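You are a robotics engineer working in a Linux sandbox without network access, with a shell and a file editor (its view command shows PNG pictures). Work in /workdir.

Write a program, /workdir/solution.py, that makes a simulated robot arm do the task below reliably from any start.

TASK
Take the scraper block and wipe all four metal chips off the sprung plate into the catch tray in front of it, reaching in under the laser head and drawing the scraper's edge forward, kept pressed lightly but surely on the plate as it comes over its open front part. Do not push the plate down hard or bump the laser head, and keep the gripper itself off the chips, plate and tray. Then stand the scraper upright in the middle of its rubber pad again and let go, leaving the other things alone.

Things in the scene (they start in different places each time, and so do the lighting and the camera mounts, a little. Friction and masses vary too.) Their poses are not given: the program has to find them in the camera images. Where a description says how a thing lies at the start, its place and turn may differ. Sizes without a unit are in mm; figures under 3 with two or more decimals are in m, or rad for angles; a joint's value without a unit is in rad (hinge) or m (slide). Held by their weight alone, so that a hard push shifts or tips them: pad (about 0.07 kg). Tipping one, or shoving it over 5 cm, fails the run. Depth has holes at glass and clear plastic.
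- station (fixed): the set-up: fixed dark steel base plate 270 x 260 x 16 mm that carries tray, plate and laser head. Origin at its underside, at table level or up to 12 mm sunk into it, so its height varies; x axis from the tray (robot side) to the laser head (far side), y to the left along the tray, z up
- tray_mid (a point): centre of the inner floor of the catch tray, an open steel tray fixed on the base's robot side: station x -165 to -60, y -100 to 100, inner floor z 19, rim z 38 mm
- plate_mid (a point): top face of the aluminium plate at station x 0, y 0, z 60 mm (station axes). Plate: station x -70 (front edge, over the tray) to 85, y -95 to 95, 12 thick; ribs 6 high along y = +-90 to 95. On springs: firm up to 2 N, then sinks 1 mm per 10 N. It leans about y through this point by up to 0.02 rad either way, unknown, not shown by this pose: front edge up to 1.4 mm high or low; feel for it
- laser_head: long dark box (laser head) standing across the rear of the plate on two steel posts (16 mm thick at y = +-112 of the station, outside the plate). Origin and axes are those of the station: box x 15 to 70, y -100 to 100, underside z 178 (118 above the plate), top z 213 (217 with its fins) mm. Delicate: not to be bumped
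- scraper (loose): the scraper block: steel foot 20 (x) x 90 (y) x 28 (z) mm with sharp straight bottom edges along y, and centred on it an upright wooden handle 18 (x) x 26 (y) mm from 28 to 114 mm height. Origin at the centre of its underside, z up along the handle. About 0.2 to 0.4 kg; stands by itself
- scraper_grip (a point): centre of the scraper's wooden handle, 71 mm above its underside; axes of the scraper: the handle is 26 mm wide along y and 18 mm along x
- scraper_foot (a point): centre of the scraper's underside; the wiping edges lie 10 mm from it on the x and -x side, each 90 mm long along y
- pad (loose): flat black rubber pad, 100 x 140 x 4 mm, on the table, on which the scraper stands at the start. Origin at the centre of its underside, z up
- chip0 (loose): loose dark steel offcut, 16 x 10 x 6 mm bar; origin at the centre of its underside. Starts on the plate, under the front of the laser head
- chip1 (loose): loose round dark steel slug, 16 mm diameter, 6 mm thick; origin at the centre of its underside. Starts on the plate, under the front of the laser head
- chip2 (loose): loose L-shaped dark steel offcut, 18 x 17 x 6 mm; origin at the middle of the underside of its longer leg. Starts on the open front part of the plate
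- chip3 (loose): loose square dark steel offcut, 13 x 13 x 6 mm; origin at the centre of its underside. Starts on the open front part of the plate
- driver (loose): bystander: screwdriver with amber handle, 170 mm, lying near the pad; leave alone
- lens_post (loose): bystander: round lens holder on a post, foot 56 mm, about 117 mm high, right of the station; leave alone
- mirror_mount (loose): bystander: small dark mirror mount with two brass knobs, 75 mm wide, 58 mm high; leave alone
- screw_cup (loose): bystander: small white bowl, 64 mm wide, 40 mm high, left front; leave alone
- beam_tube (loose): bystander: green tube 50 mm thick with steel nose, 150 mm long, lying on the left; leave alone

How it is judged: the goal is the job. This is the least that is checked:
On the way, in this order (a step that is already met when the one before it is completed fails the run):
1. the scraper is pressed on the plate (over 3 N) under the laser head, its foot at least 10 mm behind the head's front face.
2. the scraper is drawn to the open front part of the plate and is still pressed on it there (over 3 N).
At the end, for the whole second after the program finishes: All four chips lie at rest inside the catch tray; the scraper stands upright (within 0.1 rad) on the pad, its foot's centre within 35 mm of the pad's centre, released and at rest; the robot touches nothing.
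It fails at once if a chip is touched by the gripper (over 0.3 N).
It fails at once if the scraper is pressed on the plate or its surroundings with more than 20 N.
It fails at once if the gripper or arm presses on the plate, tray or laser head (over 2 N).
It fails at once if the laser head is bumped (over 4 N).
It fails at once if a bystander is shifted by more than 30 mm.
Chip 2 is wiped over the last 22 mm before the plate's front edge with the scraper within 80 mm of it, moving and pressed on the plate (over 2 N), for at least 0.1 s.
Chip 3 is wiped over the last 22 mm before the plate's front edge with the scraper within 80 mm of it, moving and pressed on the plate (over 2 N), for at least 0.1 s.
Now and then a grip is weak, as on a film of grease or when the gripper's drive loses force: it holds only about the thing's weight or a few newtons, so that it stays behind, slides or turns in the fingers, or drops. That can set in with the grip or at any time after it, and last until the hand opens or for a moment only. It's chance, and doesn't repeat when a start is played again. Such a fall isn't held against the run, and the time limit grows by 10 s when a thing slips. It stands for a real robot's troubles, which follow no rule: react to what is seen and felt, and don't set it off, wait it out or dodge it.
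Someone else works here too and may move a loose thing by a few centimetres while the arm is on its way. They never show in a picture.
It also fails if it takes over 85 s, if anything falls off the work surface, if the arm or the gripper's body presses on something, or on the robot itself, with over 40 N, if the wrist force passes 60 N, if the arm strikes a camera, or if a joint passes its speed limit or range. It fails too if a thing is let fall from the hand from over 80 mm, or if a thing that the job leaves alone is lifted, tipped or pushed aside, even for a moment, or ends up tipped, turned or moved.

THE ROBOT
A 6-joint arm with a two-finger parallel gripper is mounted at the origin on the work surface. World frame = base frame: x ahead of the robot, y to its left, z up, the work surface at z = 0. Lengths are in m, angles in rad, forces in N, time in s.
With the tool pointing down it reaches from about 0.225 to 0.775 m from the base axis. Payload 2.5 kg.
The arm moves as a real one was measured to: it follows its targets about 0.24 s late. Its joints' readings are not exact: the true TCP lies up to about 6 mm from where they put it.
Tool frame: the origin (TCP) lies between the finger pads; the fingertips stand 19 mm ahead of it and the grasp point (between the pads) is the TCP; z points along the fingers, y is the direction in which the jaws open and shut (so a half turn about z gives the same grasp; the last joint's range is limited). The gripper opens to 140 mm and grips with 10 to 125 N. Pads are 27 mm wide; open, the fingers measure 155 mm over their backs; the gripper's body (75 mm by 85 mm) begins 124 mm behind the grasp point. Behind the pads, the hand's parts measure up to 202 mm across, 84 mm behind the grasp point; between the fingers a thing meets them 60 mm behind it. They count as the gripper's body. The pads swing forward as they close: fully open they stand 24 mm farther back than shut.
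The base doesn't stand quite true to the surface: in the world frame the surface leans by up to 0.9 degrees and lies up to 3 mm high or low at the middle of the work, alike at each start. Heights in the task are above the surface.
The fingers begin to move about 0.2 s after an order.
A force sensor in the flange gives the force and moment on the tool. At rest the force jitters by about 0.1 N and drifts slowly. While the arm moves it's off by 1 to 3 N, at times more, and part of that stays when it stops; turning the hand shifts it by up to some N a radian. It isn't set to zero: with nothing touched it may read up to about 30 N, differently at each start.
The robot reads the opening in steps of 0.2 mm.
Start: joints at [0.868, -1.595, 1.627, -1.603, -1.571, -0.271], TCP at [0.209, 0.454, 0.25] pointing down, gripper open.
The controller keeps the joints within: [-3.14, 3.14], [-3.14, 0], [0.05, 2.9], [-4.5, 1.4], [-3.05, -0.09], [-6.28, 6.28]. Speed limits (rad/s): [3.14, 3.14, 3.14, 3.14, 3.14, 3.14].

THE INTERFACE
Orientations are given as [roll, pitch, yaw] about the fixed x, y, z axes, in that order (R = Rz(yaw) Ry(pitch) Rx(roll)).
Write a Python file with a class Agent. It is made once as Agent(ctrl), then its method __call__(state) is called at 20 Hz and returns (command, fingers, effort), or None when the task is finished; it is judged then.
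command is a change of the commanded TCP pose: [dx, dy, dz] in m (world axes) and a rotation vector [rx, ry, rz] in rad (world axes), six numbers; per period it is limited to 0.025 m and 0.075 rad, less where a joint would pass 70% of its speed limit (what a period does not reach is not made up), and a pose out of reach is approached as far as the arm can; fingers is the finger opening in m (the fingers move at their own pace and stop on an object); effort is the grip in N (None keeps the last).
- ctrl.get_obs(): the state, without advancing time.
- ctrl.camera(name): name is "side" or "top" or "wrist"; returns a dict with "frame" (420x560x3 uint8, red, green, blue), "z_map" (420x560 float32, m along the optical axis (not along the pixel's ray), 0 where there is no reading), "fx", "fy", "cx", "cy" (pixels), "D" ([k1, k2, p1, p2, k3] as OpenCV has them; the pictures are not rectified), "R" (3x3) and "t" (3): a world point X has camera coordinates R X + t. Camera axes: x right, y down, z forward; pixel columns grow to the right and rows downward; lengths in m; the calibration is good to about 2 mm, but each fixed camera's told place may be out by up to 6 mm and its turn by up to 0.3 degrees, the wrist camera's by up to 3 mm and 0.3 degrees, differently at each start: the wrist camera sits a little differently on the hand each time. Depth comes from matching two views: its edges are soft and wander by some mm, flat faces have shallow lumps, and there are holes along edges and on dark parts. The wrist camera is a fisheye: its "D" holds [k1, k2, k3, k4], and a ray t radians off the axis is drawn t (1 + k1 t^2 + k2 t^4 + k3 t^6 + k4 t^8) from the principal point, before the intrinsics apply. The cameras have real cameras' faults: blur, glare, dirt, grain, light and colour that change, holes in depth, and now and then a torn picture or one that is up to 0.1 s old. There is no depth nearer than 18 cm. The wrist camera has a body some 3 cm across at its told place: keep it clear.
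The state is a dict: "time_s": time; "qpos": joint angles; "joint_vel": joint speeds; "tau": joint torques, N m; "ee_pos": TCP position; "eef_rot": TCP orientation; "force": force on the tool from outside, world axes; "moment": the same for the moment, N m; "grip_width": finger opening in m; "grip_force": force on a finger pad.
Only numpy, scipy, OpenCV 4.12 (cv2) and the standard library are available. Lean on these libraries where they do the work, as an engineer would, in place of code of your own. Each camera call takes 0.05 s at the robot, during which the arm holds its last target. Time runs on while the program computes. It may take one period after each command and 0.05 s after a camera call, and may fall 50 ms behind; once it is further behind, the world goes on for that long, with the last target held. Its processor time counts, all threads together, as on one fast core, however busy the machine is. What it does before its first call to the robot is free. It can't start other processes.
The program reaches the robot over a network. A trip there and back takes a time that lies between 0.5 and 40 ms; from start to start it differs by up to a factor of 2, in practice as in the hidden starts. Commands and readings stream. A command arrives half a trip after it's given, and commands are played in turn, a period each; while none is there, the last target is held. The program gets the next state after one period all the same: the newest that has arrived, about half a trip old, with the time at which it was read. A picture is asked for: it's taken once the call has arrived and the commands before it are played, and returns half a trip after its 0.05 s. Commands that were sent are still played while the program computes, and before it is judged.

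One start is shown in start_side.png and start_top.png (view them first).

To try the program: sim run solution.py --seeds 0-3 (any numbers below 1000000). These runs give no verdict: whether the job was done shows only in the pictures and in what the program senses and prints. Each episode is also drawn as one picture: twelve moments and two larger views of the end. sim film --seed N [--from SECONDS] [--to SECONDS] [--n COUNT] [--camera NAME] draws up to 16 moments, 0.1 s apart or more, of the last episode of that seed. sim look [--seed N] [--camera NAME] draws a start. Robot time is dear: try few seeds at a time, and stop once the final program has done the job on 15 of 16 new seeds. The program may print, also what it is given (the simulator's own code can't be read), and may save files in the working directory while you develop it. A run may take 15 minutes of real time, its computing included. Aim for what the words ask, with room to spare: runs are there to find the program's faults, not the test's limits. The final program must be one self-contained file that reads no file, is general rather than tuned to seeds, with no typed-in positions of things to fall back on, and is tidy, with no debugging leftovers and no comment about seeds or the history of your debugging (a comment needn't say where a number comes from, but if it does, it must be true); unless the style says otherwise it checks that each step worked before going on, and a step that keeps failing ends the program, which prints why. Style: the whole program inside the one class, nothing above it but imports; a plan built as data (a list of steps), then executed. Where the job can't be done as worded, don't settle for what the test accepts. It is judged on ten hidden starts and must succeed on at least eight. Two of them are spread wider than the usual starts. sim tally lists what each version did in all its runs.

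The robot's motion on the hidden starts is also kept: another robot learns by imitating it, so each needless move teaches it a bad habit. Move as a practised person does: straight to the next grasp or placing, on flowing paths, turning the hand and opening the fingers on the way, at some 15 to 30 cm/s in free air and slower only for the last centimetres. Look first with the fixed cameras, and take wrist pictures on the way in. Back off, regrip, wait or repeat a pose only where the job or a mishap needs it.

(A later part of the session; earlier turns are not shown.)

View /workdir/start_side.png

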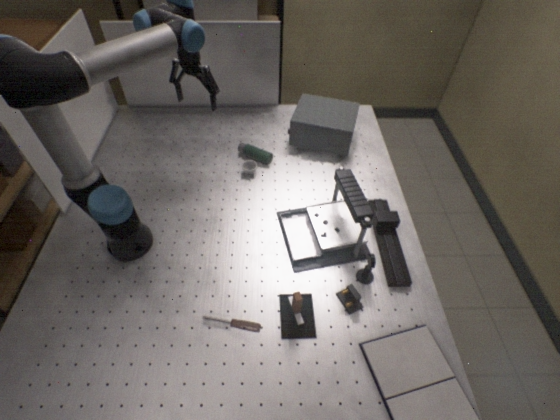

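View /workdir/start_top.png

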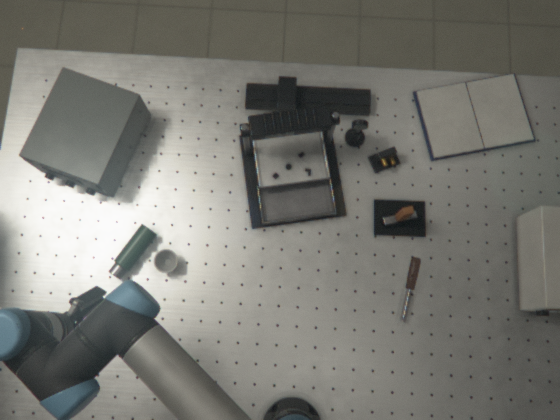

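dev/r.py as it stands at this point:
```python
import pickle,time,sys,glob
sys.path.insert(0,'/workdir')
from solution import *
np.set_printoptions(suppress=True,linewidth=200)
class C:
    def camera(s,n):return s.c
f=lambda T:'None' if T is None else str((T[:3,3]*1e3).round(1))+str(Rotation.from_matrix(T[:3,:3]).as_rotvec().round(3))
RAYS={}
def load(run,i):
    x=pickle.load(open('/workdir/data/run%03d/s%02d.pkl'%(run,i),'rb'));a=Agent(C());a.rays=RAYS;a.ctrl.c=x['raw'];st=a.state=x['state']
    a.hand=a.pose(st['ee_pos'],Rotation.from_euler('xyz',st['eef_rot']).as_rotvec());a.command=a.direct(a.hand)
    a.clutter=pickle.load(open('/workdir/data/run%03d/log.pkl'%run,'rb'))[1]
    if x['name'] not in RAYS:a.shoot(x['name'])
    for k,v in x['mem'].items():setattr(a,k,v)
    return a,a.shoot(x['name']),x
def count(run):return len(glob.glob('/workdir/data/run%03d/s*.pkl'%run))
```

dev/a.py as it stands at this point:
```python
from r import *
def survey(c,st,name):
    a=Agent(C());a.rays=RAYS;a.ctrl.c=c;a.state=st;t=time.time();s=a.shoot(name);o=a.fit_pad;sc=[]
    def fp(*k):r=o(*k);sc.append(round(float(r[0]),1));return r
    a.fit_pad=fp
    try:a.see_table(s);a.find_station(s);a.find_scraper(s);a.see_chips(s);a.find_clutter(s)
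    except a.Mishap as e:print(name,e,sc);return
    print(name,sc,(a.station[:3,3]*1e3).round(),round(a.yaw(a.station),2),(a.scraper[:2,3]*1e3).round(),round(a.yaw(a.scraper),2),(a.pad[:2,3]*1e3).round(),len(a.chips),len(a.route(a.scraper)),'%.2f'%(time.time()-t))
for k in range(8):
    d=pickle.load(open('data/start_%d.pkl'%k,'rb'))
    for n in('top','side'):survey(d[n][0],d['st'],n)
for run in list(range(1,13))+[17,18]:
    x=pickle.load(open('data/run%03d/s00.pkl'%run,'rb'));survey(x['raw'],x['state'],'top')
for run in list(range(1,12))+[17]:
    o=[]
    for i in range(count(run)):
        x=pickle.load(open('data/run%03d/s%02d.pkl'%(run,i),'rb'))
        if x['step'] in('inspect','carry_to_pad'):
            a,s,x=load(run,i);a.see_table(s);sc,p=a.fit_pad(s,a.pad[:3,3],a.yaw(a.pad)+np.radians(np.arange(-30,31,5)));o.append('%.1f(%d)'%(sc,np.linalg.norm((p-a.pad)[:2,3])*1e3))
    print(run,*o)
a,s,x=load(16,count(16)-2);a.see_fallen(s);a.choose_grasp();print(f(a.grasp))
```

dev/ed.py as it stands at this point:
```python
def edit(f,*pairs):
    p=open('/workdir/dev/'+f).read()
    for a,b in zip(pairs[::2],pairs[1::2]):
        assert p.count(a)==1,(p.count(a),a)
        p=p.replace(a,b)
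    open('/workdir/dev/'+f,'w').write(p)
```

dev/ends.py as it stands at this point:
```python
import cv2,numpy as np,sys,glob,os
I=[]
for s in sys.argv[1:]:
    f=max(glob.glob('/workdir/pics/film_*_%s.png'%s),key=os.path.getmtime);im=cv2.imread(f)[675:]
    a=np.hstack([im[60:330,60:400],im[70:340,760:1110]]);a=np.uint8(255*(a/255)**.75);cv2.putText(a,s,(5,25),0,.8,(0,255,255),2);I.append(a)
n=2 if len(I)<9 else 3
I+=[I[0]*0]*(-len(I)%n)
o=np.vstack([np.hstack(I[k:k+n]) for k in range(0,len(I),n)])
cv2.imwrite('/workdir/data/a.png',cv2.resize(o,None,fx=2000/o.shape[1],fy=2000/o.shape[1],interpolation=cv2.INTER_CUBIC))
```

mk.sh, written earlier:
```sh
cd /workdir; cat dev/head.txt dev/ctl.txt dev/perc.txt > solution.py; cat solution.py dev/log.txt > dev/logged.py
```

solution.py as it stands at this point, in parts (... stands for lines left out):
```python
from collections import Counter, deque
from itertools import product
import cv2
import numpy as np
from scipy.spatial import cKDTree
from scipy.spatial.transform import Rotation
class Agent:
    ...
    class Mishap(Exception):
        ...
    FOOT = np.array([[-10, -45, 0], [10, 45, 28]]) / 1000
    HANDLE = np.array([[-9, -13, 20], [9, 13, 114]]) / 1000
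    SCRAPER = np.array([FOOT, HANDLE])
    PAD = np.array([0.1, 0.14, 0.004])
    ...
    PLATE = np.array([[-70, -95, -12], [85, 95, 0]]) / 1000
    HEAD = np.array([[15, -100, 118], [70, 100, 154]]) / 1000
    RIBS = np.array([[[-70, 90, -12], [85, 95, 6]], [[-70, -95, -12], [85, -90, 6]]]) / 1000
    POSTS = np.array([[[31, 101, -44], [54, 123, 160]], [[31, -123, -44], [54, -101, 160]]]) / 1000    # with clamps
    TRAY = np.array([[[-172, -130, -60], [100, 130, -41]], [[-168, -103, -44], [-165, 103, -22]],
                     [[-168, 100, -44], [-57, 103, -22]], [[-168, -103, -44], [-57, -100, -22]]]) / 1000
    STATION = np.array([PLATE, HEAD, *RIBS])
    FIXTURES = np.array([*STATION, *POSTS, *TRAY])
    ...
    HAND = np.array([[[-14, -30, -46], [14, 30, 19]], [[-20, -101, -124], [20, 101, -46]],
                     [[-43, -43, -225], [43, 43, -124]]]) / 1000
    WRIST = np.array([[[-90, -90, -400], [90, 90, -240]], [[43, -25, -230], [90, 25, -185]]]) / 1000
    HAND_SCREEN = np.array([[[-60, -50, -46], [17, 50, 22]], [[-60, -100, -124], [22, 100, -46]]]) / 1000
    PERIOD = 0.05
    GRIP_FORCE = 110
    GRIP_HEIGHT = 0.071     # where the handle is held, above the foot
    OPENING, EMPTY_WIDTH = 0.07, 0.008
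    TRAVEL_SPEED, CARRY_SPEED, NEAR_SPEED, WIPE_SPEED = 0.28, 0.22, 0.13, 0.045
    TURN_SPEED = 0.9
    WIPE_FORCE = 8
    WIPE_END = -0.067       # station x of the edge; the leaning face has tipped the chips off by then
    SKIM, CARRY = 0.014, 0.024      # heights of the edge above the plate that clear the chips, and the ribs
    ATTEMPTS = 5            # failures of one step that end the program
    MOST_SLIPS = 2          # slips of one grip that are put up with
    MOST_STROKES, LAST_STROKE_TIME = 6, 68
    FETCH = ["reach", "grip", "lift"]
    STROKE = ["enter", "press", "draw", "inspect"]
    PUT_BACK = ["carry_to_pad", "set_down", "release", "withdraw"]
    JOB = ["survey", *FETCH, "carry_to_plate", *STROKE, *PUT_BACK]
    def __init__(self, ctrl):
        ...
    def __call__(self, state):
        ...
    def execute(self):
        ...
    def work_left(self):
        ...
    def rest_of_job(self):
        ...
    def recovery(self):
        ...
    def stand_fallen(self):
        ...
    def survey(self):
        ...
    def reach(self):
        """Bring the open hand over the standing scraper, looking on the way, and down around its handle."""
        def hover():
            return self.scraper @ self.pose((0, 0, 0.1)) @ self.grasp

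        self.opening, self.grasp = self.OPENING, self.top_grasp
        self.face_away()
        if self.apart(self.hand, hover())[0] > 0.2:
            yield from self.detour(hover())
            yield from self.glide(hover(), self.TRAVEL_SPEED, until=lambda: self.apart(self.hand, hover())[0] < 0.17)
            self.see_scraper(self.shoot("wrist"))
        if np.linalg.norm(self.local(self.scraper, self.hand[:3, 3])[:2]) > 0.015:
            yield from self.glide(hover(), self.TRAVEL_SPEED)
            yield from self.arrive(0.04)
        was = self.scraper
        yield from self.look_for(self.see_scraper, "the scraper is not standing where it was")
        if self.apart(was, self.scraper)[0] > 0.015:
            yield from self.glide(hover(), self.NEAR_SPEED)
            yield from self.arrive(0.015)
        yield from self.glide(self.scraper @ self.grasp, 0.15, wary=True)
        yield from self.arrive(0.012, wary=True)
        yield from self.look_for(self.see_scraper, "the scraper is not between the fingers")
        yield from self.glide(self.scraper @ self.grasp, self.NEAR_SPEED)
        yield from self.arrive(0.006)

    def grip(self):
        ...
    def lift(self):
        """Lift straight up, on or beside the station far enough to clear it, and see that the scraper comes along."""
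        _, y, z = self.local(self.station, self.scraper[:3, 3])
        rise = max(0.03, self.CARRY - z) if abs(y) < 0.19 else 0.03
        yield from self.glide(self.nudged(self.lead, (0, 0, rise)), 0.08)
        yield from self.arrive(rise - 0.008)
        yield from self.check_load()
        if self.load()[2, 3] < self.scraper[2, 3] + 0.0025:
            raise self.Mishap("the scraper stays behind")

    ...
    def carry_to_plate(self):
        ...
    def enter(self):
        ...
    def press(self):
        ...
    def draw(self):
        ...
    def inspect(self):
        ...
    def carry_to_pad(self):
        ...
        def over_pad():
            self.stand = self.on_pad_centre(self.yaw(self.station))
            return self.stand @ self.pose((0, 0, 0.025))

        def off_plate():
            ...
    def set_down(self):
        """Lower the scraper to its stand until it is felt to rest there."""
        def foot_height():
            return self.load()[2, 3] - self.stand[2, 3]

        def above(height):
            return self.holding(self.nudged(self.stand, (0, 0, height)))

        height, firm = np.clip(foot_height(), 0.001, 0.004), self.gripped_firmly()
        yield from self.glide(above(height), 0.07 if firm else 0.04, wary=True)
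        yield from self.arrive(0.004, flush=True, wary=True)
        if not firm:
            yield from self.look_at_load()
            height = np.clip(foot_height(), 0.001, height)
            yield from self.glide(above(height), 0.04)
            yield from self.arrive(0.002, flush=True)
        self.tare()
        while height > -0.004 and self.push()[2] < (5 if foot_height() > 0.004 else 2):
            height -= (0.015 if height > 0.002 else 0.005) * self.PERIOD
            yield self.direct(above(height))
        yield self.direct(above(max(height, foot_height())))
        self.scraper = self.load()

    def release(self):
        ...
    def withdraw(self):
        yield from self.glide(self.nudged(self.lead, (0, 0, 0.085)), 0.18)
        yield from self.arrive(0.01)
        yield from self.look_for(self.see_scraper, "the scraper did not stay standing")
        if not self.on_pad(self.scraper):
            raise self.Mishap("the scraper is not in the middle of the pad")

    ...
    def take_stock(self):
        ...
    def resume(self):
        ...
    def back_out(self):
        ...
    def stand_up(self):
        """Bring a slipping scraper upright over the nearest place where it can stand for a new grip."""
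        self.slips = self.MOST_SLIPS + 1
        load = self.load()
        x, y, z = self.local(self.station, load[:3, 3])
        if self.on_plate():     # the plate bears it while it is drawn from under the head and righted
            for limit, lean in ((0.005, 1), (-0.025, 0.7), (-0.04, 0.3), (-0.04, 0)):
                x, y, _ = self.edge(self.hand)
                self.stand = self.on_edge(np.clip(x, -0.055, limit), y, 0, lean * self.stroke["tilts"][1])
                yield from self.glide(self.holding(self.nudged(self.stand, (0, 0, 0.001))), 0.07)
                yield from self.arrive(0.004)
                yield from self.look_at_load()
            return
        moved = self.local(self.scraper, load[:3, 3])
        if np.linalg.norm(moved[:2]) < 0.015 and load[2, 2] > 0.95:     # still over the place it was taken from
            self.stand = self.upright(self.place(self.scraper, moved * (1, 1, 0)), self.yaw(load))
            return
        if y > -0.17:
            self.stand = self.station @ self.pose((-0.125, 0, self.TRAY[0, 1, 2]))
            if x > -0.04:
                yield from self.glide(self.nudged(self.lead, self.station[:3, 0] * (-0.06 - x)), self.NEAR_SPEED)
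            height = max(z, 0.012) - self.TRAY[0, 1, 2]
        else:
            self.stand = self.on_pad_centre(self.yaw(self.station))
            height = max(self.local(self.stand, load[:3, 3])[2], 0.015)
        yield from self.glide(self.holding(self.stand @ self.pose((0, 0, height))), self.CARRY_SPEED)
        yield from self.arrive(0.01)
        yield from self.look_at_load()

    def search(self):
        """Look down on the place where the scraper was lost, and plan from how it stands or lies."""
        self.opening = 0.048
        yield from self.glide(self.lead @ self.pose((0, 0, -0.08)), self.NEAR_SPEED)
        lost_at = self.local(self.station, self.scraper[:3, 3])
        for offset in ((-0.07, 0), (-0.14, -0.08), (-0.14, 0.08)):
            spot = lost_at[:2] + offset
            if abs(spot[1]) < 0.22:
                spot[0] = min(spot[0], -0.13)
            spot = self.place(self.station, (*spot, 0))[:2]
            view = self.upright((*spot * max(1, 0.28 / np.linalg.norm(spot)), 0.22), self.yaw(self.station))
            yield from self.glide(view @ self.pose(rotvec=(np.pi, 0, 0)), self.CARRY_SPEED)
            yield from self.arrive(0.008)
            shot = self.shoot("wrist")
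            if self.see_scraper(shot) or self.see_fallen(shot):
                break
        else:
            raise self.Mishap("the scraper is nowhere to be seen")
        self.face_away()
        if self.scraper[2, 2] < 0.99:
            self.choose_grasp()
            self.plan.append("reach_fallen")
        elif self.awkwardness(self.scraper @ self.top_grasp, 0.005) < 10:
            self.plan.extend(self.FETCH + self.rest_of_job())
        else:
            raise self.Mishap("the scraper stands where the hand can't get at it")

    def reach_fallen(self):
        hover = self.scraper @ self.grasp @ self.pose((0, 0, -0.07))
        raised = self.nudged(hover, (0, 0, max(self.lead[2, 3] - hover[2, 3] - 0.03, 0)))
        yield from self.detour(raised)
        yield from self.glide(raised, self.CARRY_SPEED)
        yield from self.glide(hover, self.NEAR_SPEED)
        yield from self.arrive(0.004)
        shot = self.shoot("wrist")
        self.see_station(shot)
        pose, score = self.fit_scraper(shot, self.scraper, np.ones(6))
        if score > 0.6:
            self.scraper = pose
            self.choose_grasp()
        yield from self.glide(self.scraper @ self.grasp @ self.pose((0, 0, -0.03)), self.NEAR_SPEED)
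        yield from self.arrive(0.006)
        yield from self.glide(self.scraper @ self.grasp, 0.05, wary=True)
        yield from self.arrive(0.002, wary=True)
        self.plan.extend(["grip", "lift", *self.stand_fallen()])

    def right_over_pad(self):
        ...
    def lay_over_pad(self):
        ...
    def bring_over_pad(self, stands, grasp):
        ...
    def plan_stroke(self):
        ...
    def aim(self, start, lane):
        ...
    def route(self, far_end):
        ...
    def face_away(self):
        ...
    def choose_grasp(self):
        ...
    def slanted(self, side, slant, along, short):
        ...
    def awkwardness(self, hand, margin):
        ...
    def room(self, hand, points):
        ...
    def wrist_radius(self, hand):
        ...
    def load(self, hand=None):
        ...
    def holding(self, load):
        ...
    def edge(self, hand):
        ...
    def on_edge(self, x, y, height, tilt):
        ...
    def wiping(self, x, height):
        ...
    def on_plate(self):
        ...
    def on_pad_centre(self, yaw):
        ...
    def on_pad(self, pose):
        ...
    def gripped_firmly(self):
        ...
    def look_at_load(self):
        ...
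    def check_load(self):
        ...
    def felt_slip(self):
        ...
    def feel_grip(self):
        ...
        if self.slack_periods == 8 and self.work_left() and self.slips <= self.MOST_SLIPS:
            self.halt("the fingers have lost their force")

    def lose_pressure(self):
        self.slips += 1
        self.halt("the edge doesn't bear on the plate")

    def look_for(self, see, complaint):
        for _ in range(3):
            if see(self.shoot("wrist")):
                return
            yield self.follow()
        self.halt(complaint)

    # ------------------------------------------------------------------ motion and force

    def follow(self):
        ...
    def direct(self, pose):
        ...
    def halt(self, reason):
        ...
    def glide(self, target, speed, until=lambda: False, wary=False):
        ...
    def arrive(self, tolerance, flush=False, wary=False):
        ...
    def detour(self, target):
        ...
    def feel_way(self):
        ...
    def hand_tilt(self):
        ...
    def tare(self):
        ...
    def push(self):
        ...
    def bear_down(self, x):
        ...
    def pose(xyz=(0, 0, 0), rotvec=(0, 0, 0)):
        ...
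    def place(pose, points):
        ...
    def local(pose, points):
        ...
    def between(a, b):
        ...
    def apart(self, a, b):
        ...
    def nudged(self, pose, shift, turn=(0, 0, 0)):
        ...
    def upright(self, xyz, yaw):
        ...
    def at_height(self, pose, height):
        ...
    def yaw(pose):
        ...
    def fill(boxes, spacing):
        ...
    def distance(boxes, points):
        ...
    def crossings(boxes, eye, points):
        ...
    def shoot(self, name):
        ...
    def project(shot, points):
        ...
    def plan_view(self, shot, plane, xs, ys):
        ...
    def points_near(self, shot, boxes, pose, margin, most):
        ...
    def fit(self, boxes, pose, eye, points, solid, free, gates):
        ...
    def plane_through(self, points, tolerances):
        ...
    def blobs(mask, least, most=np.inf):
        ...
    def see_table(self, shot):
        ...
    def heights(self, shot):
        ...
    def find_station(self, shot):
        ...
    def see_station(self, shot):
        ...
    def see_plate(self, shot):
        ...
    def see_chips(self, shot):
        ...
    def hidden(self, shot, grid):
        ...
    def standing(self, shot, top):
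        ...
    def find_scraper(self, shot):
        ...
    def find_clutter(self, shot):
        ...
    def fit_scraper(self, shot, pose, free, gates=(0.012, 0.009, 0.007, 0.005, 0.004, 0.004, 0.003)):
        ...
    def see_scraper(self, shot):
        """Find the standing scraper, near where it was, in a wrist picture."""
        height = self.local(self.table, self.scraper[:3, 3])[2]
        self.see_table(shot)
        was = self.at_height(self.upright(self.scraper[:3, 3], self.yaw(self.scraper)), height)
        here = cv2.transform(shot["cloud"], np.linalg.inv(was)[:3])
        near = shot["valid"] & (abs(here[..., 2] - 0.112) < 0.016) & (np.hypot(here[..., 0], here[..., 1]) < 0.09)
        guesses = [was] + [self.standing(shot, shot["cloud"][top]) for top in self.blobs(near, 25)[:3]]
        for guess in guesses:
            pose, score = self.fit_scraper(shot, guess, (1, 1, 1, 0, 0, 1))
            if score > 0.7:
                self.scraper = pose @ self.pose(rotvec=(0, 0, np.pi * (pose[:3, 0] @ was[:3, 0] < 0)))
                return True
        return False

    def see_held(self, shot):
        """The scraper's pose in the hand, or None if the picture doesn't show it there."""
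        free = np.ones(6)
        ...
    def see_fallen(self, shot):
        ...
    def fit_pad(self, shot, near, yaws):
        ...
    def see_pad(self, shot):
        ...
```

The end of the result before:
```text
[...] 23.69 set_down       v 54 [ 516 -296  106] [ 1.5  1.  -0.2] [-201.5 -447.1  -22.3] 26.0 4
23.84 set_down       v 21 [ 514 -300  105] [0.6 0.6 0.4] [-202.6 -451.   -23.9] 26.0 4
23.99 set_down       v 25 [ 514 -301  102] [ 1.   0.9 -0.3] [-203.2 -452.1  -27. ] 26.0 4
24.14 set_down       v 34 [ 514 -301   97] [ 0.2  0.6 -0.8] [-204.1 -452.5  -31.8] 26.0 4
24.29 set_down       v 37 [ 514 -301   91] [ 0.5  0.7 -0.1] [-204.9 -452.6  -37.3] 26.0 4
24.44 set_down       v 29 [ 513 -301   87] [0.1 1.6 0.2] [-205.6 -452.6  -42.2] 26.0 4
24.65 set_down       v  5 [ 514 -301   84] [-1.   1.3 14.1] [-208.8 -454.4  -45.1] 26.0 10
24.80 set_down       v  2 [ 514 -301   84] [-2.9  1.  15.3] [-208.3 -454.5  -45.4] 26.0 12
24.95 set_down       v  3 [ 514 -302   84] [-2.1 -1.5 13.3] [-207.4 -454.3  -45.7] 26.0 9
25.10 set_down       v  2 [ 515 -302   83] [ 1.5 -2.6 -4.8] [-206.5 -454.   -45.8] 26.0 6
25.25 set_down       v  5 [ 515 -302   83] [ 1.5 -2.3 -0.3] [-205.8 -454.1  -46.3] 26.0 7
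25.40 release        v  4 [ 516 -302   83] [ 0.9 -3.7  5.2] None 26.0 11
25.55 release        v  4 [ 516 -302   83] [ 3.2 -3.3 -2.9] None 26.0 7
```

```bash
cd /workdir; cat > dev/a.py <<'E'
from r import *
rng=np.random.default_rng(1);ok=0;n=0
for run in list(range(1,12))+[17,19,20,21]:
    o=[];P=[]
    for i in range(2,count(run)):
        x=pickle.load(open('data/run%03d/s%02d.pkl'%(run,i),'rb'))
        if x['step'] in('carry_to_plate','inspect'):
            a,s,x=load(run,i)
            if a.see_station(s):P.append((x['step'][0],a.station[:3,3].copy(),a.yaw(a.station)))
        if i in(2,3):
            a,s,x=load(run,i);a.scraper=a.at_height(a.scraper,.004);a.see_scraper(s);T=a.scraper
            for k in range(5):
                t=rng.uniform(0,6.3);a.scraper=a.nudged(T,rng.uniform(.02,.06)*np.array([np.cos(t),np.sin(t),0]),(0,0,rng.uniform(-.6,.6)))
                r=a.see_scraper(s);d=a.apart(T,a.scraper);n+=1;g=r and d[0]<.004 and d[1]<.06;ok+=g
                if not g:print('miss',run,i,r,np.round(d,3))
    ref=P[-1];print(run,' '.join('%s%s%.3f'%(k,((p-ref[1])*1e3).round(1),y-ref[2]) for k,p,y in P))
print(ok,n)
E
OMP_NUM_THREADS=1 OPENBLAS_NUM_THREADS=1 python dev/a.py
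```

```text
1 c[-0.6 -0.2 -1.3]-0.004 c[-0.8 -1.1 -0.7]0.003 i[-0.6 -1.2 -0.5]0.002 i[0. 0. 0.]0.000
2 c[ 0.4 -1.5 -1.2]-0.014 c[-0.5 -1.8 -0.6]0.002 i[-0.7 -1.5 -0.4]0.003 i[0. 0. 0.]0.000
miss 3 2 True [0.009 0.113]
3 c[-1.2 -0.9 -0.8]0.008 c[-0.8 -2.  -0.8]0.004 i[-0.6 -0.8 -0.8]0.005 i[0. 0. 0.]0.000
miss 4 2 True [0.12  0.003]
4 c[-1.1 -2.1 -2.1]-0.005 c[-0.6 -1.1 -1.2]-0.001 i[-0.3 -0.7 -0.6]-0.002 i[0. 0. 0.]0.000
5 c[-0.1 -1.7 -0.8]0.003 c[-0.2 -1.7 -0.8]0.001 i[-0.2 -1.  -0.2]0.004 i[0. 0. 0.]0.000
6 c[ 0.1 -0.9 -1.5]0.000 c[ 0.3 -1.5 -1.1]0.002 i[ 0.  -0.9 -0.7]-0.002 i[0. 0. 0.]0.000
7 c[-0.1 -0.9 -1.3]-0.004 c[-0.4 -2.1 -0.9]-0.003 i[-0.7 -2.  -0.5]-0.001 i[0. 0. 0.]0.000
8 c[-0.5 -1.7 -1. ]-0.004 c[ 0.2 -1.3 -0.9]-0.006 i[-0.2 -0.8 -0.6]-0.002 i[0. 0. 0.]0.000
miss 9 2 True [0.004 0.024]
9 c[-1.1 -1.4 -1.2]-0.004 c[-0.1 -4.3 -1.2]-0.000 i[-0.4 -2.1 -0.9]-0.002 i[0. 0. 0.]0.000
10 c[ 0.6 -0.9 -0.8]0.008 c[ 0.1 -2.  -0.8]-0.001 i[ 0.1 -1.2 -0.6]-0.001 i[0. 0. 0.]0.000
11 c[ 0.5 -0.1 -0.4]-0.011 c[-0.1 -1.  -0.5]-0.005 c[1.3 0.8 0.6]-0.016 c[-0.   0.  -0.2]-0.001 i[-0.   0.8  0.1]-0.006 c[ 0.8  1.  -0.3]-0.012 c[-0.1  0.  -0.3]-0.004 i[0. 0. 0.]0.000
17 c[-1.3  0.2 -1. ]0.001 c[-0.5 -1.1 -0.9]-0.001 c[-1.5  0.1 -0.9]0.004 c[-0.5 -1.5 -0.9]-0.002 i[-0.2 -1.4 -0.6]-0.003 i[0. 0. 0.]0.000
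19 c[-0.3 -2.1 -1.7]0.012 c[-0.3 -1.9 -1.1]0.005 i[-0.6 -1.4 -0.6]0.002 i[0. 0. 0.]0.000
20 c[ 0.9 -1.  -0.5]-0.016 c[-0.3 -1.  -0.5]-0.002 i[-0.3 -0.4 -0.1]-0.001 i[0. 0. 0.]0.000
21 c[ 0.1 -0.6 -1.8]0.005 c[-0.6 -2.9 -0.9]-0.002 i[-0.6 -3.  -0.4]-0.005 i[0. 0. 0.]0.000
147 150
```

```bash
cd /workdir; cat > dev/e10.py <<'E'
from ed import edit
edit('perc.txt',
"""        for guess in guesses:
            pose, score = self.fit_scraper(shot, guess, (1, 1, 1, 0, 0, 1))
            if score > 0.7:
                self.scraper = pose @ self.pose(rotvec=(0, 0, np.pi * (pose[:3, 0] @ was[:3, 0] < 0)))
                return True
        return False
""","""        fits = []
        for guess in guesses:
            fits.append(self.fit_scraper(shot, guess, (1, 1, 1, 0, 0, 1)))
            if fits[-1][1] > 0.9:
                break
        pose, score = max(fits, key=lambda item: item[1])
        if score > 0.8:
            self.scraper = pose @ self.pose(rotvec=(0, 0, np.pi * (pose[:3, 0] @ was[:3, 0] < 0)))
        return score > 0.8
""")
edit('ctl.txt',
"""            self.see_scraper(self.shoot("wrist"))
""","""            shot = self.shoot("wrist")
            self.see_scraper(shot)
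            self.see_pad(shot)
""",
"""        yield from self.look_for(self.see_scraper, "the scraper did not stay standing")
""","""        self.see_pad((yield from self.look_for_scraper("the scraper did not stay standing")))
""",
'self.look_for(self.see_scraper, "the scraper is not standing','self.look_for_scraper("the scraper is not standing',
'self.look_for(self.see_scraper, "the scraper is not between','self.look_for_scraper("the scraper is not between',
"""    def look_for(self, see, complaint):
        for _ in range(3):
            if see(self.shoot("wrist")):
                return
""","""    def look_for_scraper(self, complaint):
        \"\"\"Find the standing scraper with the wrist camera, and return the picture.\"\"\"
        for _ in range(3):
            shot = self.shoot("wrist")
            if self.see_scraper(shot):
                return shot
""",
"""        height, firm = np.clip(foot_height(), 0.001, 0.004), self.gripped_firmly()
""","""        firm = self.gripped_firmly()
        height = np.clip(foot_height(), 0.001, 0.004 if firm else 0.009)
""",
"(0.015 if height > 0.002 else 0.005)","(0.015 if firm and height > 0.002 else 0.006)",
"self.push()[2] < (5 if foot_height() > 0.004 else 2)","self.push()[2] < (4 if foot_height() > 0.004 else 2)",
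"self.pose((-0.125, 0, self.TRAY[0, 1, 2]))","self.pose((-0.142, 0, self.TRAY[0, 1, 2]))     # beyond where the chips land",
"return self.stand @ self.pose((0, 0, 0.025))","return self.stand @ self.pose((0, 0, 0.033))",
"rise = max(0.03, self.CARRY - z) if abs(y) < 0.19 else 0.03","rise = max(0.033, self.CARRY - z) if abs(y) < 0.19 else 0.033",
"self.nudged(self.lead, (0, 0, rise)), 0.08)","self.nudged(self.lead, (0, 0, rise)), 0.09)",
"0.07 if firm else 0.04, wary","0.08 if firm else 0.04, wary")
E
cd dev; python e10.py; cd ..; sh dev/mk.sh; OMP_NUM_THREADS=1 OPENBLAS_NUM_THREADS=1 python dev/a.py | grep -E 'miss|^[0-9]+ [0-9]+$'; awk 'length>120{print FILENAME":"FNR": "length}' solution.py; wc -l solution.py; sim run solution.py --seeds 100-103;  python dev/ends.py 100 101 102 103
```

View /workdir/data/a.png

```text
150 150
solution.py:144: 123
solution.py:1019: 121
solution.py:1127: 121
1168 solution.py
seed 100: ran (28.07 s, 0.1 s of it while the program computed)
  peaks (forces smoothed over 0.04 s; joint_speed as a share of its limit): {'wrist_N': 6.92, 'joint_speed': 0.37}
  printed:
    The scraper stands on its pad after 2 stroke(s); the plate is clear.
seed 101: ran (26.28 s, 0.16 s of it while the program computed)
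  peaks (forces smoothed over 0.04 s; joint_speed as a share of its limit): {'wrist_N': 9.13, 'joint_speed': 0.32}
  printed:
    The scraper stands on its pad after 2 stroke(s); the plate is clear.
seed 102: ran (24.81 s, 0.13 s of it while the program computed)
  peaks (forces smoothed over 0.04 s; joint_speed as a share of its limit): {'wrist_N': 6.8, 'joint_speed': 0.44}
  printed:
    The scraper stands on its pad after 2 stroke(s); the plate is clear.
seed 103: ran (27.77 s, 0.09 s of it while the program computed)
  peaks (forces smoothed over 0.04 s; joint_speed as a share of its limit): {'wrist_N': 7.03, 'joint_speed': 0.35}
  printed:
    The scraper stands on its pad after 2 stroke(s); the plate is clear.
seed 100 drawn, picture: /workdir/pics/film_35_100.png
seed 101 drawn, picture: /workdir/pics/film_35_101.png
seed 102 drawn, picture: /workdir/pics/film_35_102.png
seed 103 drawn, picture: /workdir/pics/film_35_103.png
4 run
```

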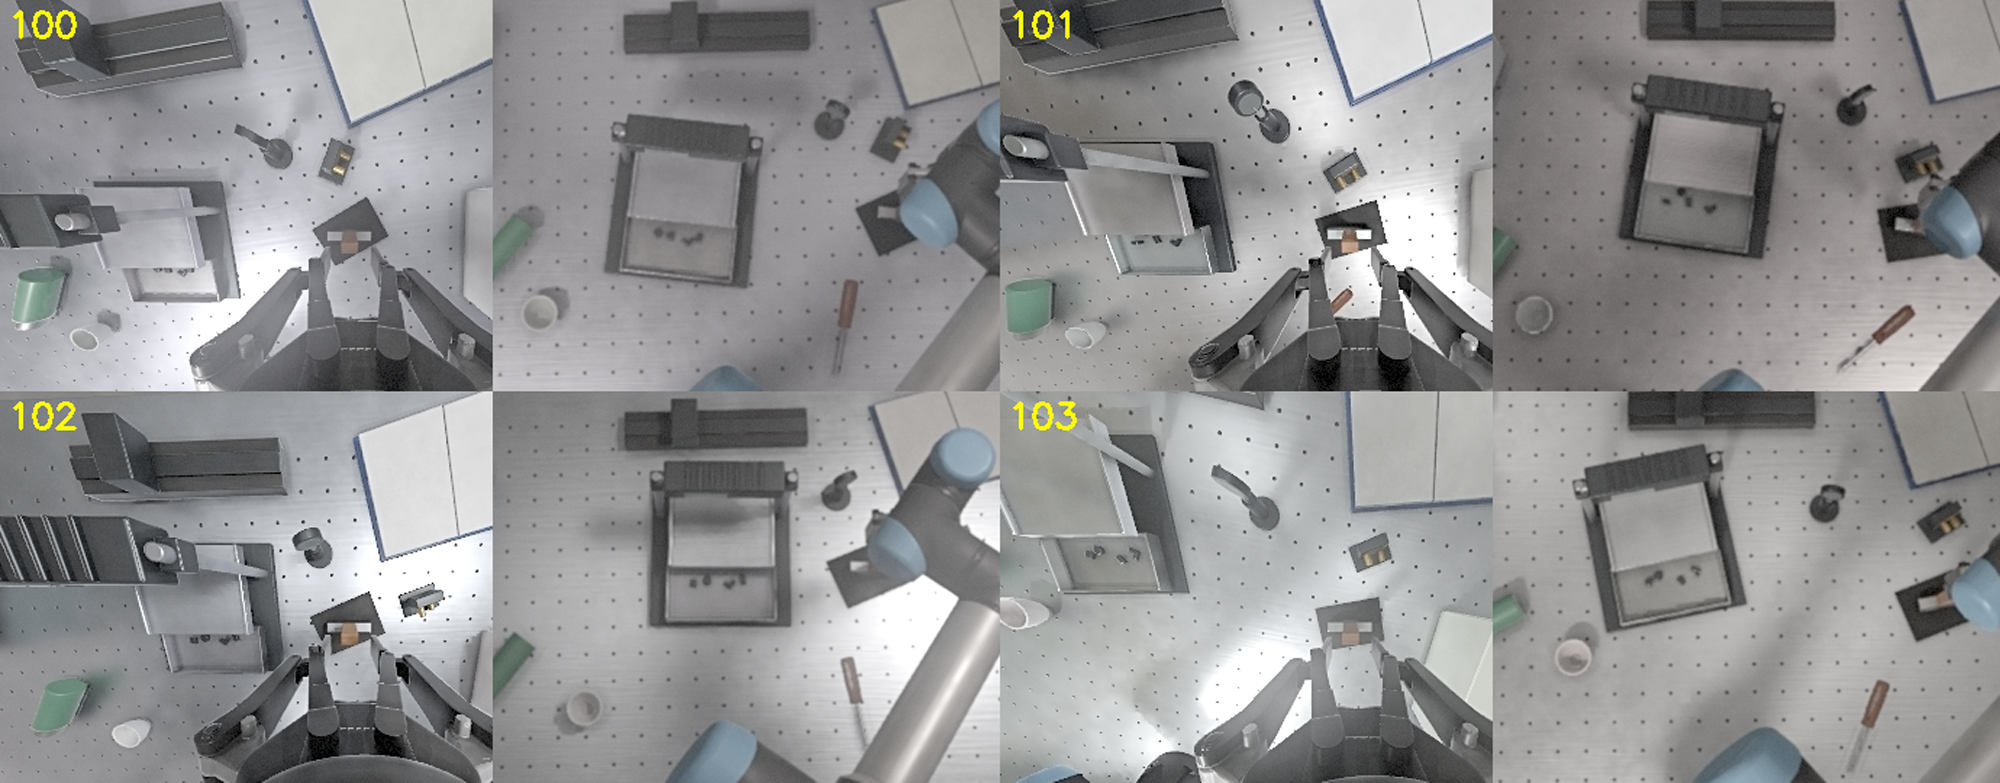

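```bash
cd /workdir; sed -n 1,480p solution.py; python - <<'E'
import re
s=open('/workdir/solution.py').read()
print([n for n in re.findall(r'def (\w+)',s) if len(re.findall(r'\b'+n+r'\b',s))<2])
print([n for n in set(re.findall(r'\b[A-Z_]{3,}\b',s)) if len(re.findall(r'\b'+n+r'\b',s))<2])
E
```

```text
from collections import Counter, deque
from itertools import product

import cv2
import numpy as np
from scipy.spatial import cKDTree
from scipy.spatial.transform import Rotation


class Agent:
    """Wipes the chips off the sprung plate with the scraper, then stands the scraper back on its pad.

    The job is a list of steps. Each is a generator that yields one hand pose per period, checks its own
    result and raises Mishap if it failed; the rest of the list is then planned anew.
    Poses are 4 x 4 matrices, boxes are (low corner, high corner), and units are m, rad, N and s.
    """

    class Mishap(Exception):
        """A step did not have its intended result."""

    # The scraper, in its own frame.
    FOOT = np.array([[-10, -45, 0], [10, 45, 28]]) / 1000
    HANDLE = np.array([[-9, -13, 20], [9, 13, 114]]) / 1000
    SCRAPER = np.array([FOOT, HANDLE])
    PAD = np.array([0.1, 0.14, 0.004])

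    # The station, with its origin raised to the middle of the plate's top face.
    PLATE = np.array([[-70, -95, -12], [85, 95, 0]]) / 1000
    HEAD = np.array([[15, -100, 118], [70, 100, 154]]) / 1000
    RIBS = np.array([[[-70, 90, -12], [85, 95, 6]], [[-70, -95, -12], [85, -90, 6]]]) / 1000
    POSTS = np.array([[[31, 101, -44], [54, 123, 160]], [[31, -123, -44], [54, -101, 160]]]) / 1000    # with clamps
    TRAY = np.array([[[-172, -130, -60], [100, 130, -41]], [[-168, -103, -44], [-165, 103, -22]],
                     [[-168, 100, -44], [-57, 103, -22]], [[-168, -103, -44], [-57, -100, -22]]]) / 1000
    STATION = np.array([PLATE, HEAD, *RIBS])
    FIXTURES = np.array([*STATION, *POSTS, *TRAY])

    # The hand, in the tool frame: pads, links and body; the wrist and camera; what it hides from that camera.
    HAND = np.array([[[-14, -30, -46], [14, 30, 19]], [[-20, -101, -124], [20, 101, -46]],
                     [[-43, -43, -225], [43, 43, -124]]]) / 1000
    WRIST = np.array([[[-90, -90, -400], [90, 90, -240]], [[43, -25, -230], [90, 25, -185]]]) / 1000
    HAND_SCREEN = np.array([[[-60, -50, -46], [17, 50, 22]], [[-60, -100, -124], [22, 100, -46]]]) / 1000

    PERIOD = 0.05
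    GRIP_FORCE = 110
    GRIP_HEIGHT = 0.071     # where the handle is held, above the foot
    OPENING, EMPTY_WIDTH = 0.07, 0.008
    TRAVEL_SPEED, CARRY_SPEED, NEAR_SPEED, WIPE_SPEED = 0.28, 0.22, 0.13, 0.045
    TURN_SPEED = 0.9
    WIPE_FORCE = 8
    WIPE_END = -0.067       # station x of the edge; the leaning face has tipped the chips off by then
    SKIM, CARRY = 0.014, 0.024      # heights of the edge above the plate that clear the chips, and the ribs
    ATTEMPTS = 5            # failures of one step that end the program
    MOST_SLIPS = 2          # slips of one grip that are put up with
    MOST_STROKES, LAST_STROKE_TIME = 6, 68

    FETCH = ["reach", "grip", "lift"]
    STROKE = ["enter", "press", "draw", "inspect"]
    PUT_BACK = ["carry_to_pad", "set_down", "release", "withdraw"]
    JOB = ["survey", *FETCH, "carry_to_plate", *STROKE, *PUT_BACK]

    def __init__(self, ctrl):
        cv2.setNumThreads(1)
        self.ctrl = ctrl
        self.random = np.random.default_rng(0)
        self.rays = {}
        self.hand_points = np.r_[self.fill(self.HAND[:1], 0.015), self.fill([*self.HAND[1:], *self.WRIST], 0.1)]
        self.head_points = self.fill([self.HEAD, *self.POSTS], 0.02)
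        self.rim_points = self.fill([*self.RIBS, *self.TRAY[1:]], 0.012)
        self.state = self.hand = self.hand_in_camera = None
        self.command = self.lead = None     # the pose last sent, and the unsmoothed one that it follows
        self.trail = deque(maxlen=7)
        self.forces = deque(maxlen=8)
        self.idle_force = self.idle_tilt = self.upright_force = None
        self.opening = self.OPENING

        self.table, self.face = np.eye(4), np.eye(4)    # face: the plate's top, in the station's frame
        self.station = self.pad = self.scraper = self.clutter = None
        self.chips = []
        self.top_grasp = self.pose((0, 0, self.GRIP_HEIGHT), (np.pi, 0, 0))
        self.grasp = self.top_grasp     # the hand's intended pose on the scraper
        self.held = None                # the scraper's measured pose in the hand
        self.held_width = None
        self.slips = self.slack_periods = 0
        self.stand = None               # where the scraper is being set down
        self.stroke = self.edge_height = None
        self.strokes_done = 0

        self.plan = deque(self.JOB)
        self.failures = Counter()
        self.failed = None              # the last step of the job that went wrong
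        self.job = self.execute()

    def __call__(self, state):
        self.state = state
        self.hand = self.pose(state["ee_pos"], Rotation.from_euler("xyz", state["eef_rot"]).as_rotvec())
        self.forces.append(np.asarray(state["force"]))
        if self.command is None:
            self.command = self.direct(self.hand)
        target = next(self.job, None)
        if target is None:
            return None
        shift, turn = self.between(self.command, target)
        share = 1 / max(1, np.linalg.norm(shift) / 0.024, np.linalg.norm(turn) / 0.07)
        self.command = self.nudged(self.command, shift * share, turn * share)
        return np.r_[shift, turn] * share, self.opening, self.GRIP_FORCE

    # ------------------------------------------------------------------ the plan

    def execute(self):
        while self.plan:
            step = self.plan.popleft()
            try:
                yield from getattr(self, step)()
            except self.Mishap as mishap:
                self.failures[step] += 1
                print(f"{self.state['time_s']:.1f} s, {step}: {mishap}")
                if self.failures[step] >= self.ATTEMPTS:
                    print(f"Giving up: the step '{step}' keeps failing.")
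                    return
                self.failed = self.failed if step == "take_stock" else step
                self.plan = deque(self.JOB if step == "survey" else ["take_stock"])
        print(f"The scraper stands on its pad after {self.strokes_done} stroke(s);",
              "chips are still on the plate." if self.chips else "the plate is clear.")

    def work_left(self):
        return (bool(self.chips or not self.strokes_done) and self.strokes_done < self.MOST_STROKES
                and self.state["time_s"] < self.LAST_STROKE_TIME)

    def rest_of_job(self):
        """The steps that remain once the scraper is firmly in the hand."""
        return (["carry_to_plate", *self.STROKE] if self.work_left() else []) + self.PUT_BACK

    def recovery(self):
        """The steps that finish the job after a mishap."""
        regrip = ["release", *self.FETCH, *self.rest_of_job()]
        if self.held is None:
            return ["search"]
        if self.failed in ("grip", "lift") and self.apart(self.load(), self.scraper)[0] < 0.004:
            self.scraper = self.load()
            return regrip if self.grasp is self.top_grasp else ["release", "search"]
        if self.grasp is not self.top_grasp:
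            return self.stand_fallen()[self.failed == "set_down":]
        if self.failed == "set_down":
            return ["set_down", *(["release", "withdraw"] if self.on_pad(self.stand) and not self.work_left() else regrip)]
        if not self.gripped_firmly() and (self.work_left() or self.failed not in self.PUT_BACK):
            return ["stand_up", "set_down", *regrip]
        if (self.failed == "press" or self.failed == "draw" and self.slips) and self.on_plate():
            return ["resume", *self.STROKE[1:], *self.PUT_BACK]
        if self.failed == "enter":
            return self.STROKE + self.PUT_BACK
        return (["back_out"] if self.failed in self.STROKE else []) + self.rest_of_job()

    def stand_fallen(self):
        """The steps that remain once a fallen scraper is in the hand. Held crosswise, it needs a better grip first."""
        if self.grasp[2, 2] > -0.1:
            return ["lay_over_pad", "set_down", "release", "search"]
        return ["right_over_pad", "set_down", "release", "withdraw",
                *(self.FETCH + self.rest_of_job() if self.work_left() else [])]

    # ------------------------------------------------------------------ steps: fetching the scraper

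    def survey(self):
        """Find everything with a fixed camera: the top one, and at a retry the other."""
        yield self.command
        shot = self.shoot(("top", "side")[self.failures["survey"] % 2])
        self.see_table(shot)
        self.find_station(shot)
        self.find_scraper(shot)
        self.see_chips(shot)
        self.find_clutter(shot)
        self.shoot("wrist")

    def reach(self):
        """Bring the open hand over the standing scraper, looking on the way, and down around its handle."""
        def hover():
            return self.scraper @ self.pose((0, 0, 0.1)) @ self.grasp

        self.opening, self.grasp = self.OPENING, self.top_grasp
        self.face_away()
        if self.apart(self.hand, hover())[0] > 0.2:
            yield from self.detour(hover())
            yield from self.glide(hover(), self.TRAVEL_SPEED, until=lambda: self.apart(self.hand, hover())[0] < 0.17)
            shot = self.shoot("wrist")
            self.see_scraper(shot)
            self.see_pad(shot)
        if np.linalg.norm(self.local(self.scraper, self.hand[:3, 3])[:2]) > 0.015:
            yield from self.glide(hover(), self.TRAVEL_SPEED)
            yield from self.arrive(0.04)
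        was = self.scraper
        yield from self.look_for_scraper("the scraper is not standing where it was")
        if self.apart(was, self.scraper)[0] > 0.015:
            yield from self.glide(hover(), self.NEAR_SPEED)
            yield from self.arrive(0.015)
        yield from self.glide(self.scraper @ self.grasp, 0.15, wary=True)
        yield from self.arrive(0.012, wary=True)
        yield from self.look_for_scraper("the scraper is not between the fingers")
        yield from self.glide(self.scraper @ self.grasp, self.NEAR_SPEED)
        yield from self.arrive(0.006)

    def grip(self):
        self.opening = 0
        widths = deque(maxlen=3)
        for _ in range(30):
            yield self.follow()
            widths.append(self.state["grip_width"])
            if len(widths) == 3 and np.ptp(widths) < 0.0015 and widths[-1] < 0.032:
                break
        if not self.EMPTY_WIDTH < self.state["grip_width"] < 0.032:
            raise self.Mishap("the fingers did not close on the handle")
        self.held, self.slack_periods = np.linalg.inv(self.grasp), 0
        yield from self.look_at_load()
        self.scraper, self.slips = self.load(), 0

    def lift(self):
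        """Lift straight up, on or beside the station far enough to clear it, and see that the scraper comes along."""
        _, y, z = self.local(self.station, self.scraper[:3, 3])
        rise = max(0.033, self.CARRY - z) if abs(y) < 0.19 else 0.033
        yield from self.glide(self.nudged(self.lead, (0, 0, rise)), 0.09)
        yield from self.arrive(rise - 0.008)
        yield from self.check_load()
        if self.load()[2, 3] < self.scraper[2, 3] + 0.0025:
            raise self.Mishap("the scraper stays behind")

    # ------------------------------------------------------------------ steps: wiping

    def carry_to_plate(self):
        """Carry the scraper to the front of the plate, leaning it and looking at the chips on the way."""
        self.plan_stroke()
        if self.local(self.station, self.load()[:3, 3])[1] < -0.15:
            for waypoint in self.route(self.load(self.lead))[::-1]:
                yield from self.glide(self.holding(waypoint), self.CARRY_SPEED)
        if self.hand_tilt() < 0.1:
            self.upright_force = np.mean(self.forces, 0)
        yield from self.glide(self.wiping(self.WIPE_END, self.CARRY), self.CARRY_SPEED)
        self.see_plate((yield from self.check_load()))
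        self.plan_stroke()
        yield from self.glide(self.wiping(self.WIPE_END, self.CARRY), self.CARRY_SPEED)
        yield from self.arrive(0.025)
        self.see_plate((yield from self.check_load()))

    def enter(self):
        """Reach in under the head, over the chips, to just behind the rearmost one of the next lane."""
        self.plan_stroke()
        x, _, height = self.edge(self.lead)
        if height < 0.85 * self.SKIM:
            yield from self.glide(self.wiping(x, self.SKIM), 0.05)
            yield from self.arrive(0.004)
        yield from self.glide(self.wiping(self.stroke["start"], self.SKIM), self.NEAR_SPEED, wary=True)
        yield from self.arrive(0.008, wary=True)
        yield from self.check_load()
        yield from self.glide(self.wiping(self.stroke["start"], self.SKIM), self.NEAR_SPEED)
        yield from self.arrive(0.003, flush=True)

    def press(self):
        """Lower the edge onto the plate, briskly at first and then by feel."""
        x, height = self.stroke["start"], self.edge(self.lead)[2]
        if not self.on_plate():
            self.tare()
        while height > 0.002:
            if self.edge(self.hand)[2] > 0.008 and not self.felt_slip():
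                self.tare()
            if self.push()[2] > 3 or self.felt_slip():
                height = min(height + 0.005, self.edge(self.hand)[2])
                break
            height -= 0.018 * self.PERIOD
            yield self.direct(self.wiping(x, height))
        self.edge_height = height
        while self.push()[2] < 0.65 * self.WIPE_FORCE:
            yield self.bear_down(x)
            if self.edge_height < -0.0055:
                self.lose_pressure()
        if self.edge(self.hand)[2] > 0.0035:
            raise self.Mishap("the edge met something sooner than expected")

    def draw(self):
        """Draw the edge to the front of the plate, advancing only while it is pressed on."""
        x, speed, pressed_at, deadline = self.stroke["start"], 0, self.edge_height, self.state["time_s"] + 10
        while self.edge(self.hand)[0] > self.WIPE_END + 0.002:
            at_brink = x < self.WIPE_END + 0.006
            wanted = self.WIPE_SPEED * (1 if at_brink else np.clip((self.push()[2] - 3) / 2, 0, 1))
            speed += np.clip(wanted - speed, -0.012, 0.008)
            x = max(x - speed * self.PERIOD, self.WIPE_END - 0.001)
            yield self.bear_down(x)
            if self.edge_height < pressed_at - 0.0045:
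                if at_brink:
                    break
                self.lose_pressure()
            if np.linalg.norm(self.push()) > 16 or self.state["time_s"] > deadline:
                self.direct(self.nudged(self.hand, (0, 0, 0.002)))
                raise self.Mishap("the scraper is caught")
        self.strokes_done += 1
        self.chips = [chip for chip in self.chips
                      if abs((chip[2] + chip[3]) / 2 - self.stroke["lane"]) > self.FOOT[1, 1]]

    def inspect(self):
        """Lift the edge and look at the plate; chips that are left call for another stroke."""
        yield from self.glide(self.wiping(self.WIPE_END, self.CARRY), 0.08)
        yield from self.arrive(0.018)
        shot = yield from self.check_load()
        self.see_plate(shot)
        if self.work_left():
            self.plan.extendleft(self.STROKE[::-1])
        else:
            self.see_pad(shot)

    # ------------------------------------------------------------------ steps: putting the scraper back

    def carry_to_pad(self):
        """Carry the scraper over the pad, with a look back at the whole plate once it is out of the way."""
        def over_pad():
            self.stand = self.on_pad_centre(self.yaw(self.station))
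            return self.stand @ self.pose((0, 0, 0.033))

        def off_plate():
            return self.local(self.station, self.hand[:3, 3])[1] < -0.13

        looked_back = off_plate()
        for waypoint in ([] if looked_back else self.route(over_pad())) + [over_pad()]:
            if not looked_back:
                yield from self.glide(self.holding(waypoint), self.CARRY_SPEED, until=off_plate)
                if off_plate():
                    looked_back = True
                    self.see_plate((yield from self.look_at_load()))
                    if self.work_left():
                        raise self.Mishap("a chip is still on the plate")
            yield from self.glide(self.holding(waypoint), self.CARRY_SPEED)
        yield from self.arrive(0.03)
        self.see_pad((yield from self.look_at_load()))
        if self.apart(self.load(self.lead), over_pad())[0] > 0.01:
            yield from self.glide(self.holding(over_pad()), self.NEAR_SPEED)

    def set_down(self):
        """Lower the scraper to its stand until it is felt to rest there."""
        def foot_height():
            return self.load()[2, 3] - self.stand[2, 3]

        def above(height):
            return self.holding(self.nudged(self.stand, (0, 0, height)))

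        firm = self.gripped_firmly()
        height = np.clip(foot_height(), 0.001, 0.004 if firm else 0.009)
        yield from self.glide(above(height), 0.08 if firm else 0.04, wary=True)
        yield from self.arrive(0.004, flush=True, wary=True)
        if not firm:
            yield from self.look_at_load()
            height = np.clip(foot_height(), 0.001, height)
            yield from self.glide(above(height), 0.04)
            yield from self.arrive(0.002, flush=True)
        self.tare()
        while height > -0.004 and self.push()[2] < (4 if foot_height() > 0.004 else 2):
            height -= (0.015 if firm and height > 0.002 else 0.006) * self.PERIOD
            yield self.direct(above(height))
        yield self.direct(above(max(height, foot_height())))
        self.scraper = self.load()

    def release(self):
        self.held, self.opening = None, 0.055
        for _ in range(30):
            yield self.follow()
            if self.state["grip_width"] > 0.035:
                self.forces.extend([self.forces[-1]] * self.forces.maxlen)
                return
        raise self.Mishap("the fingers did not open")

    def withdraw(self):
        yield from self.glide(self.nudged(self.lead, (0, 0, 0.085)), 0.18)
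        yield from self.arrive(0.01)
        self.see_pad((yield from self.look_for_scraper("the scraper did not stay standing")))
        if not self.on_pad(self.scraper):
            raise self.Mishap("the scraper is not in the middle of the pad")

    # ------------------------------------------------------------------ steps: after a mishap

    def take_stock(self):
        """Stop, see how the scraper sits in the hand, and plan the rest."""
        if self.held is not None:
            for _ in range(6):
                yield self.follow()
            yield from self.arrive(0.003)
            yield from self.look_at_load()
        self.plan.extend(self.recovery())

    def resume(self):
        """Take up the stroke where it is, with the scraper as it now sits in the hand."""
        self.aim(self.edge(self.hand)[0], self.stroke["lane"])
        yield from self.glide(self.wiping(self.stroke["start"], 0.0015), 0.03)
        yield from self.arrive(0.002, flush=True)

    def back_out(self):
        yield from self.glide(self.wiping(self.edge(self.hand)[0], self.SKIM), 0.05)
        yield from self.arrive(0.004)
        yield from self.glide(self.wiping(self.WIPE_END, self.CARRY), self.NEAR_SPEED)

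    def stand_up(self):
        """Bring a slipping scraper upright over the nearest place where it can stand for a new grip."""
        self.slips = self.MOST_SLIPS + 1
        load = self.load()
        x, y, z = self.local(self.station, load[:3, 3])
        if self.on_plate():     # the plate bears it while it is drawn from under the head and righted
            for limit, lean in ((0.005, 1), (-0.025, 0.7), (-0.04, 0.3), (-0.04, 0)):
                x, y, _ = self.edge(self.hand)
                self.stand = self.on_edge(np.clip(x, -0.055, limit), y, 0, lean * self.stroke["tilts"][1])
                yield from self.glide(self.holding(self.nudged(self.stand, (0, 0, 0.001))), 0.07)
                yield from self.arrive(0.004)
                yield from self.look_at_load()
            return
        moved = self.local(self.scraper, load[:3, 3])
        if np.linalg.norm(moved[:2]) < 0.015 and load[2, 2] > 0.95:     # still over the place it was taken from
            self.stand = self.upright(self.place(self.scraper, moved * (1, 1, 0)), self.yaw(load))
            return
        if y > -0.17:
            self.stand = self.station @ self.pose((-0.142, 0, self.TRAY[0, 1, 2]))     # beyond where the chips land
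            if x > -0.04:
                yield from self.glide(self.nudged(self.lead, self.station[:3, 0] * (-0.06 - x)), self.NEAR_SPEED)
            height = max(z, 0.012) - self.TRAY[0, 1, 2]
        else:
            self.stand = self.on_pad_centre(self.yaw(self.station))
            height = max(self.local(self.stand, load[:3, 3])[2], 0.015)
        yield from self.glide(self.holding(self.stand @ self.pose((0, 0, height))), self.CARRY_SPEED)
        yield from self.arrive(0.01)
        yield from self.look_at_load()

    def search(self):
        """Look down on the place where the scraper was lost, and plan from how it stands or lies."""
        self.opening = 0.048
        yield from self.glide(self.lead @ self.pose((0, 0, -0.08)), self.NEAR_SPEED)
        lost_at = self.local(self.station, self.scraper[:3, 3])
        for offset in ((-0.07, 0), (-0.14, -0.08), (-0.14, 0.08)):
            spot = lost_at[:2] + offset
            if abs(spot[1]) < 0.22:
                spot[0] = min(spot[0], -0.13)
            spot = self.place(self.station, (*spot, 0))[:2]
            view = self.upright((*spot * max(1, 0.28 / np.linalg.norm(spot)), 0.22), self.yaw(self.station))
            yield from self.glide(view @ self.pose(rotvec=(np.pi, 0, 0)), self.CARRY_SPEED)
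            yield from self.arrive(0.008)
            shot = self.shoot("wrist")
            if self.see_scraper(shot) or self.see_fallen(shot):
                break
        else:
            raise self.Mishap("the scraper is nowhere to be seen")
        self.face_away()
        if self.scraper[2, 2] < 0.99:
            self.choose_grasp()
            self.plan.append("reach_fallen")
        elif self.awkwardness(self.scraper @ self.top_grasp, 0.005) < 10:
            self.plan.extend(self.FETCH + self.rest_of_job())
        else:
            raise self.Mishap("the scraper stands where the hand can't get at it")

    def reach_fallen(self):
        hover = self.scraper @ self.grasp @ self.pose((0, 0, -0.07))
        raised = self.nudged(hover, (0, 0, max(self.lead[2, 3] - hover[2, 3] - 0.03, 0)))
        yield from self.detour(raised)
        yield from self.glide(raised, self.CARRY_SPEED)
        yield from self.glide(hover, self.NEAR_SPEED)
        yield from self.arrive(0.004)
        shot = self.shoot("wrist")
        self.see_station(shot)
        pose, score = self.fit_scraper(shot, self.scraper, np.ones(6))
        if score > 0.6:
            self.scraper = pose
            self.choose_grasp()
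        yield from self.glide(self.scraper @ self.grasp @ self.pose((0, 0, -0.03)), self.NEAR_SPEED)
        yield from self.arrive(0.006)
        yield from self.glide(self.scraper @ self.grasp, 0.05, wary=True)
        yield from self.arrive(0.002, wary=True)
        self.plan.extend(["grip", "lift", *self.stand_fallen()])

    def right_over_pad(self):
        """Carry a scraper that was picked up lying to the pad, turning it upright on the way."""
        stands = [self.on_pad_centre(yaw) for yaw in np.arange(24) * np.pi / 12]
        yield from self.bring_over_pad(stands, np.linalg.inv(self.held))

    def lay_over_pad(self):
        """Carry it to the pad lying, turned so that a slanted grasp can reach its handle there."""
        side = np.arctan2(self.grasp[1, 2], self.grasp[0, 2])
        depth = abs(np.array([np.cos(side), np.sin(side)])) @ self.FOOT[1, :2]
        flat = self.pose((-0.04, 0, depth), (0, np.pi / 2, 0)) @ self.pose(rotvec=(0, 0, -side))
        regrasp = self.slanted(side, np.radians(55), 0.085, 0.03)
        stands = [self.on_pad_centre(yaw) @ flat for yaw in np.arange(24) * np.pi / 12]
['__init__', '__call__']
['MORPH_OPEN', 'MORPH_CLOSE', 'CC_STAT_AREA']
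```

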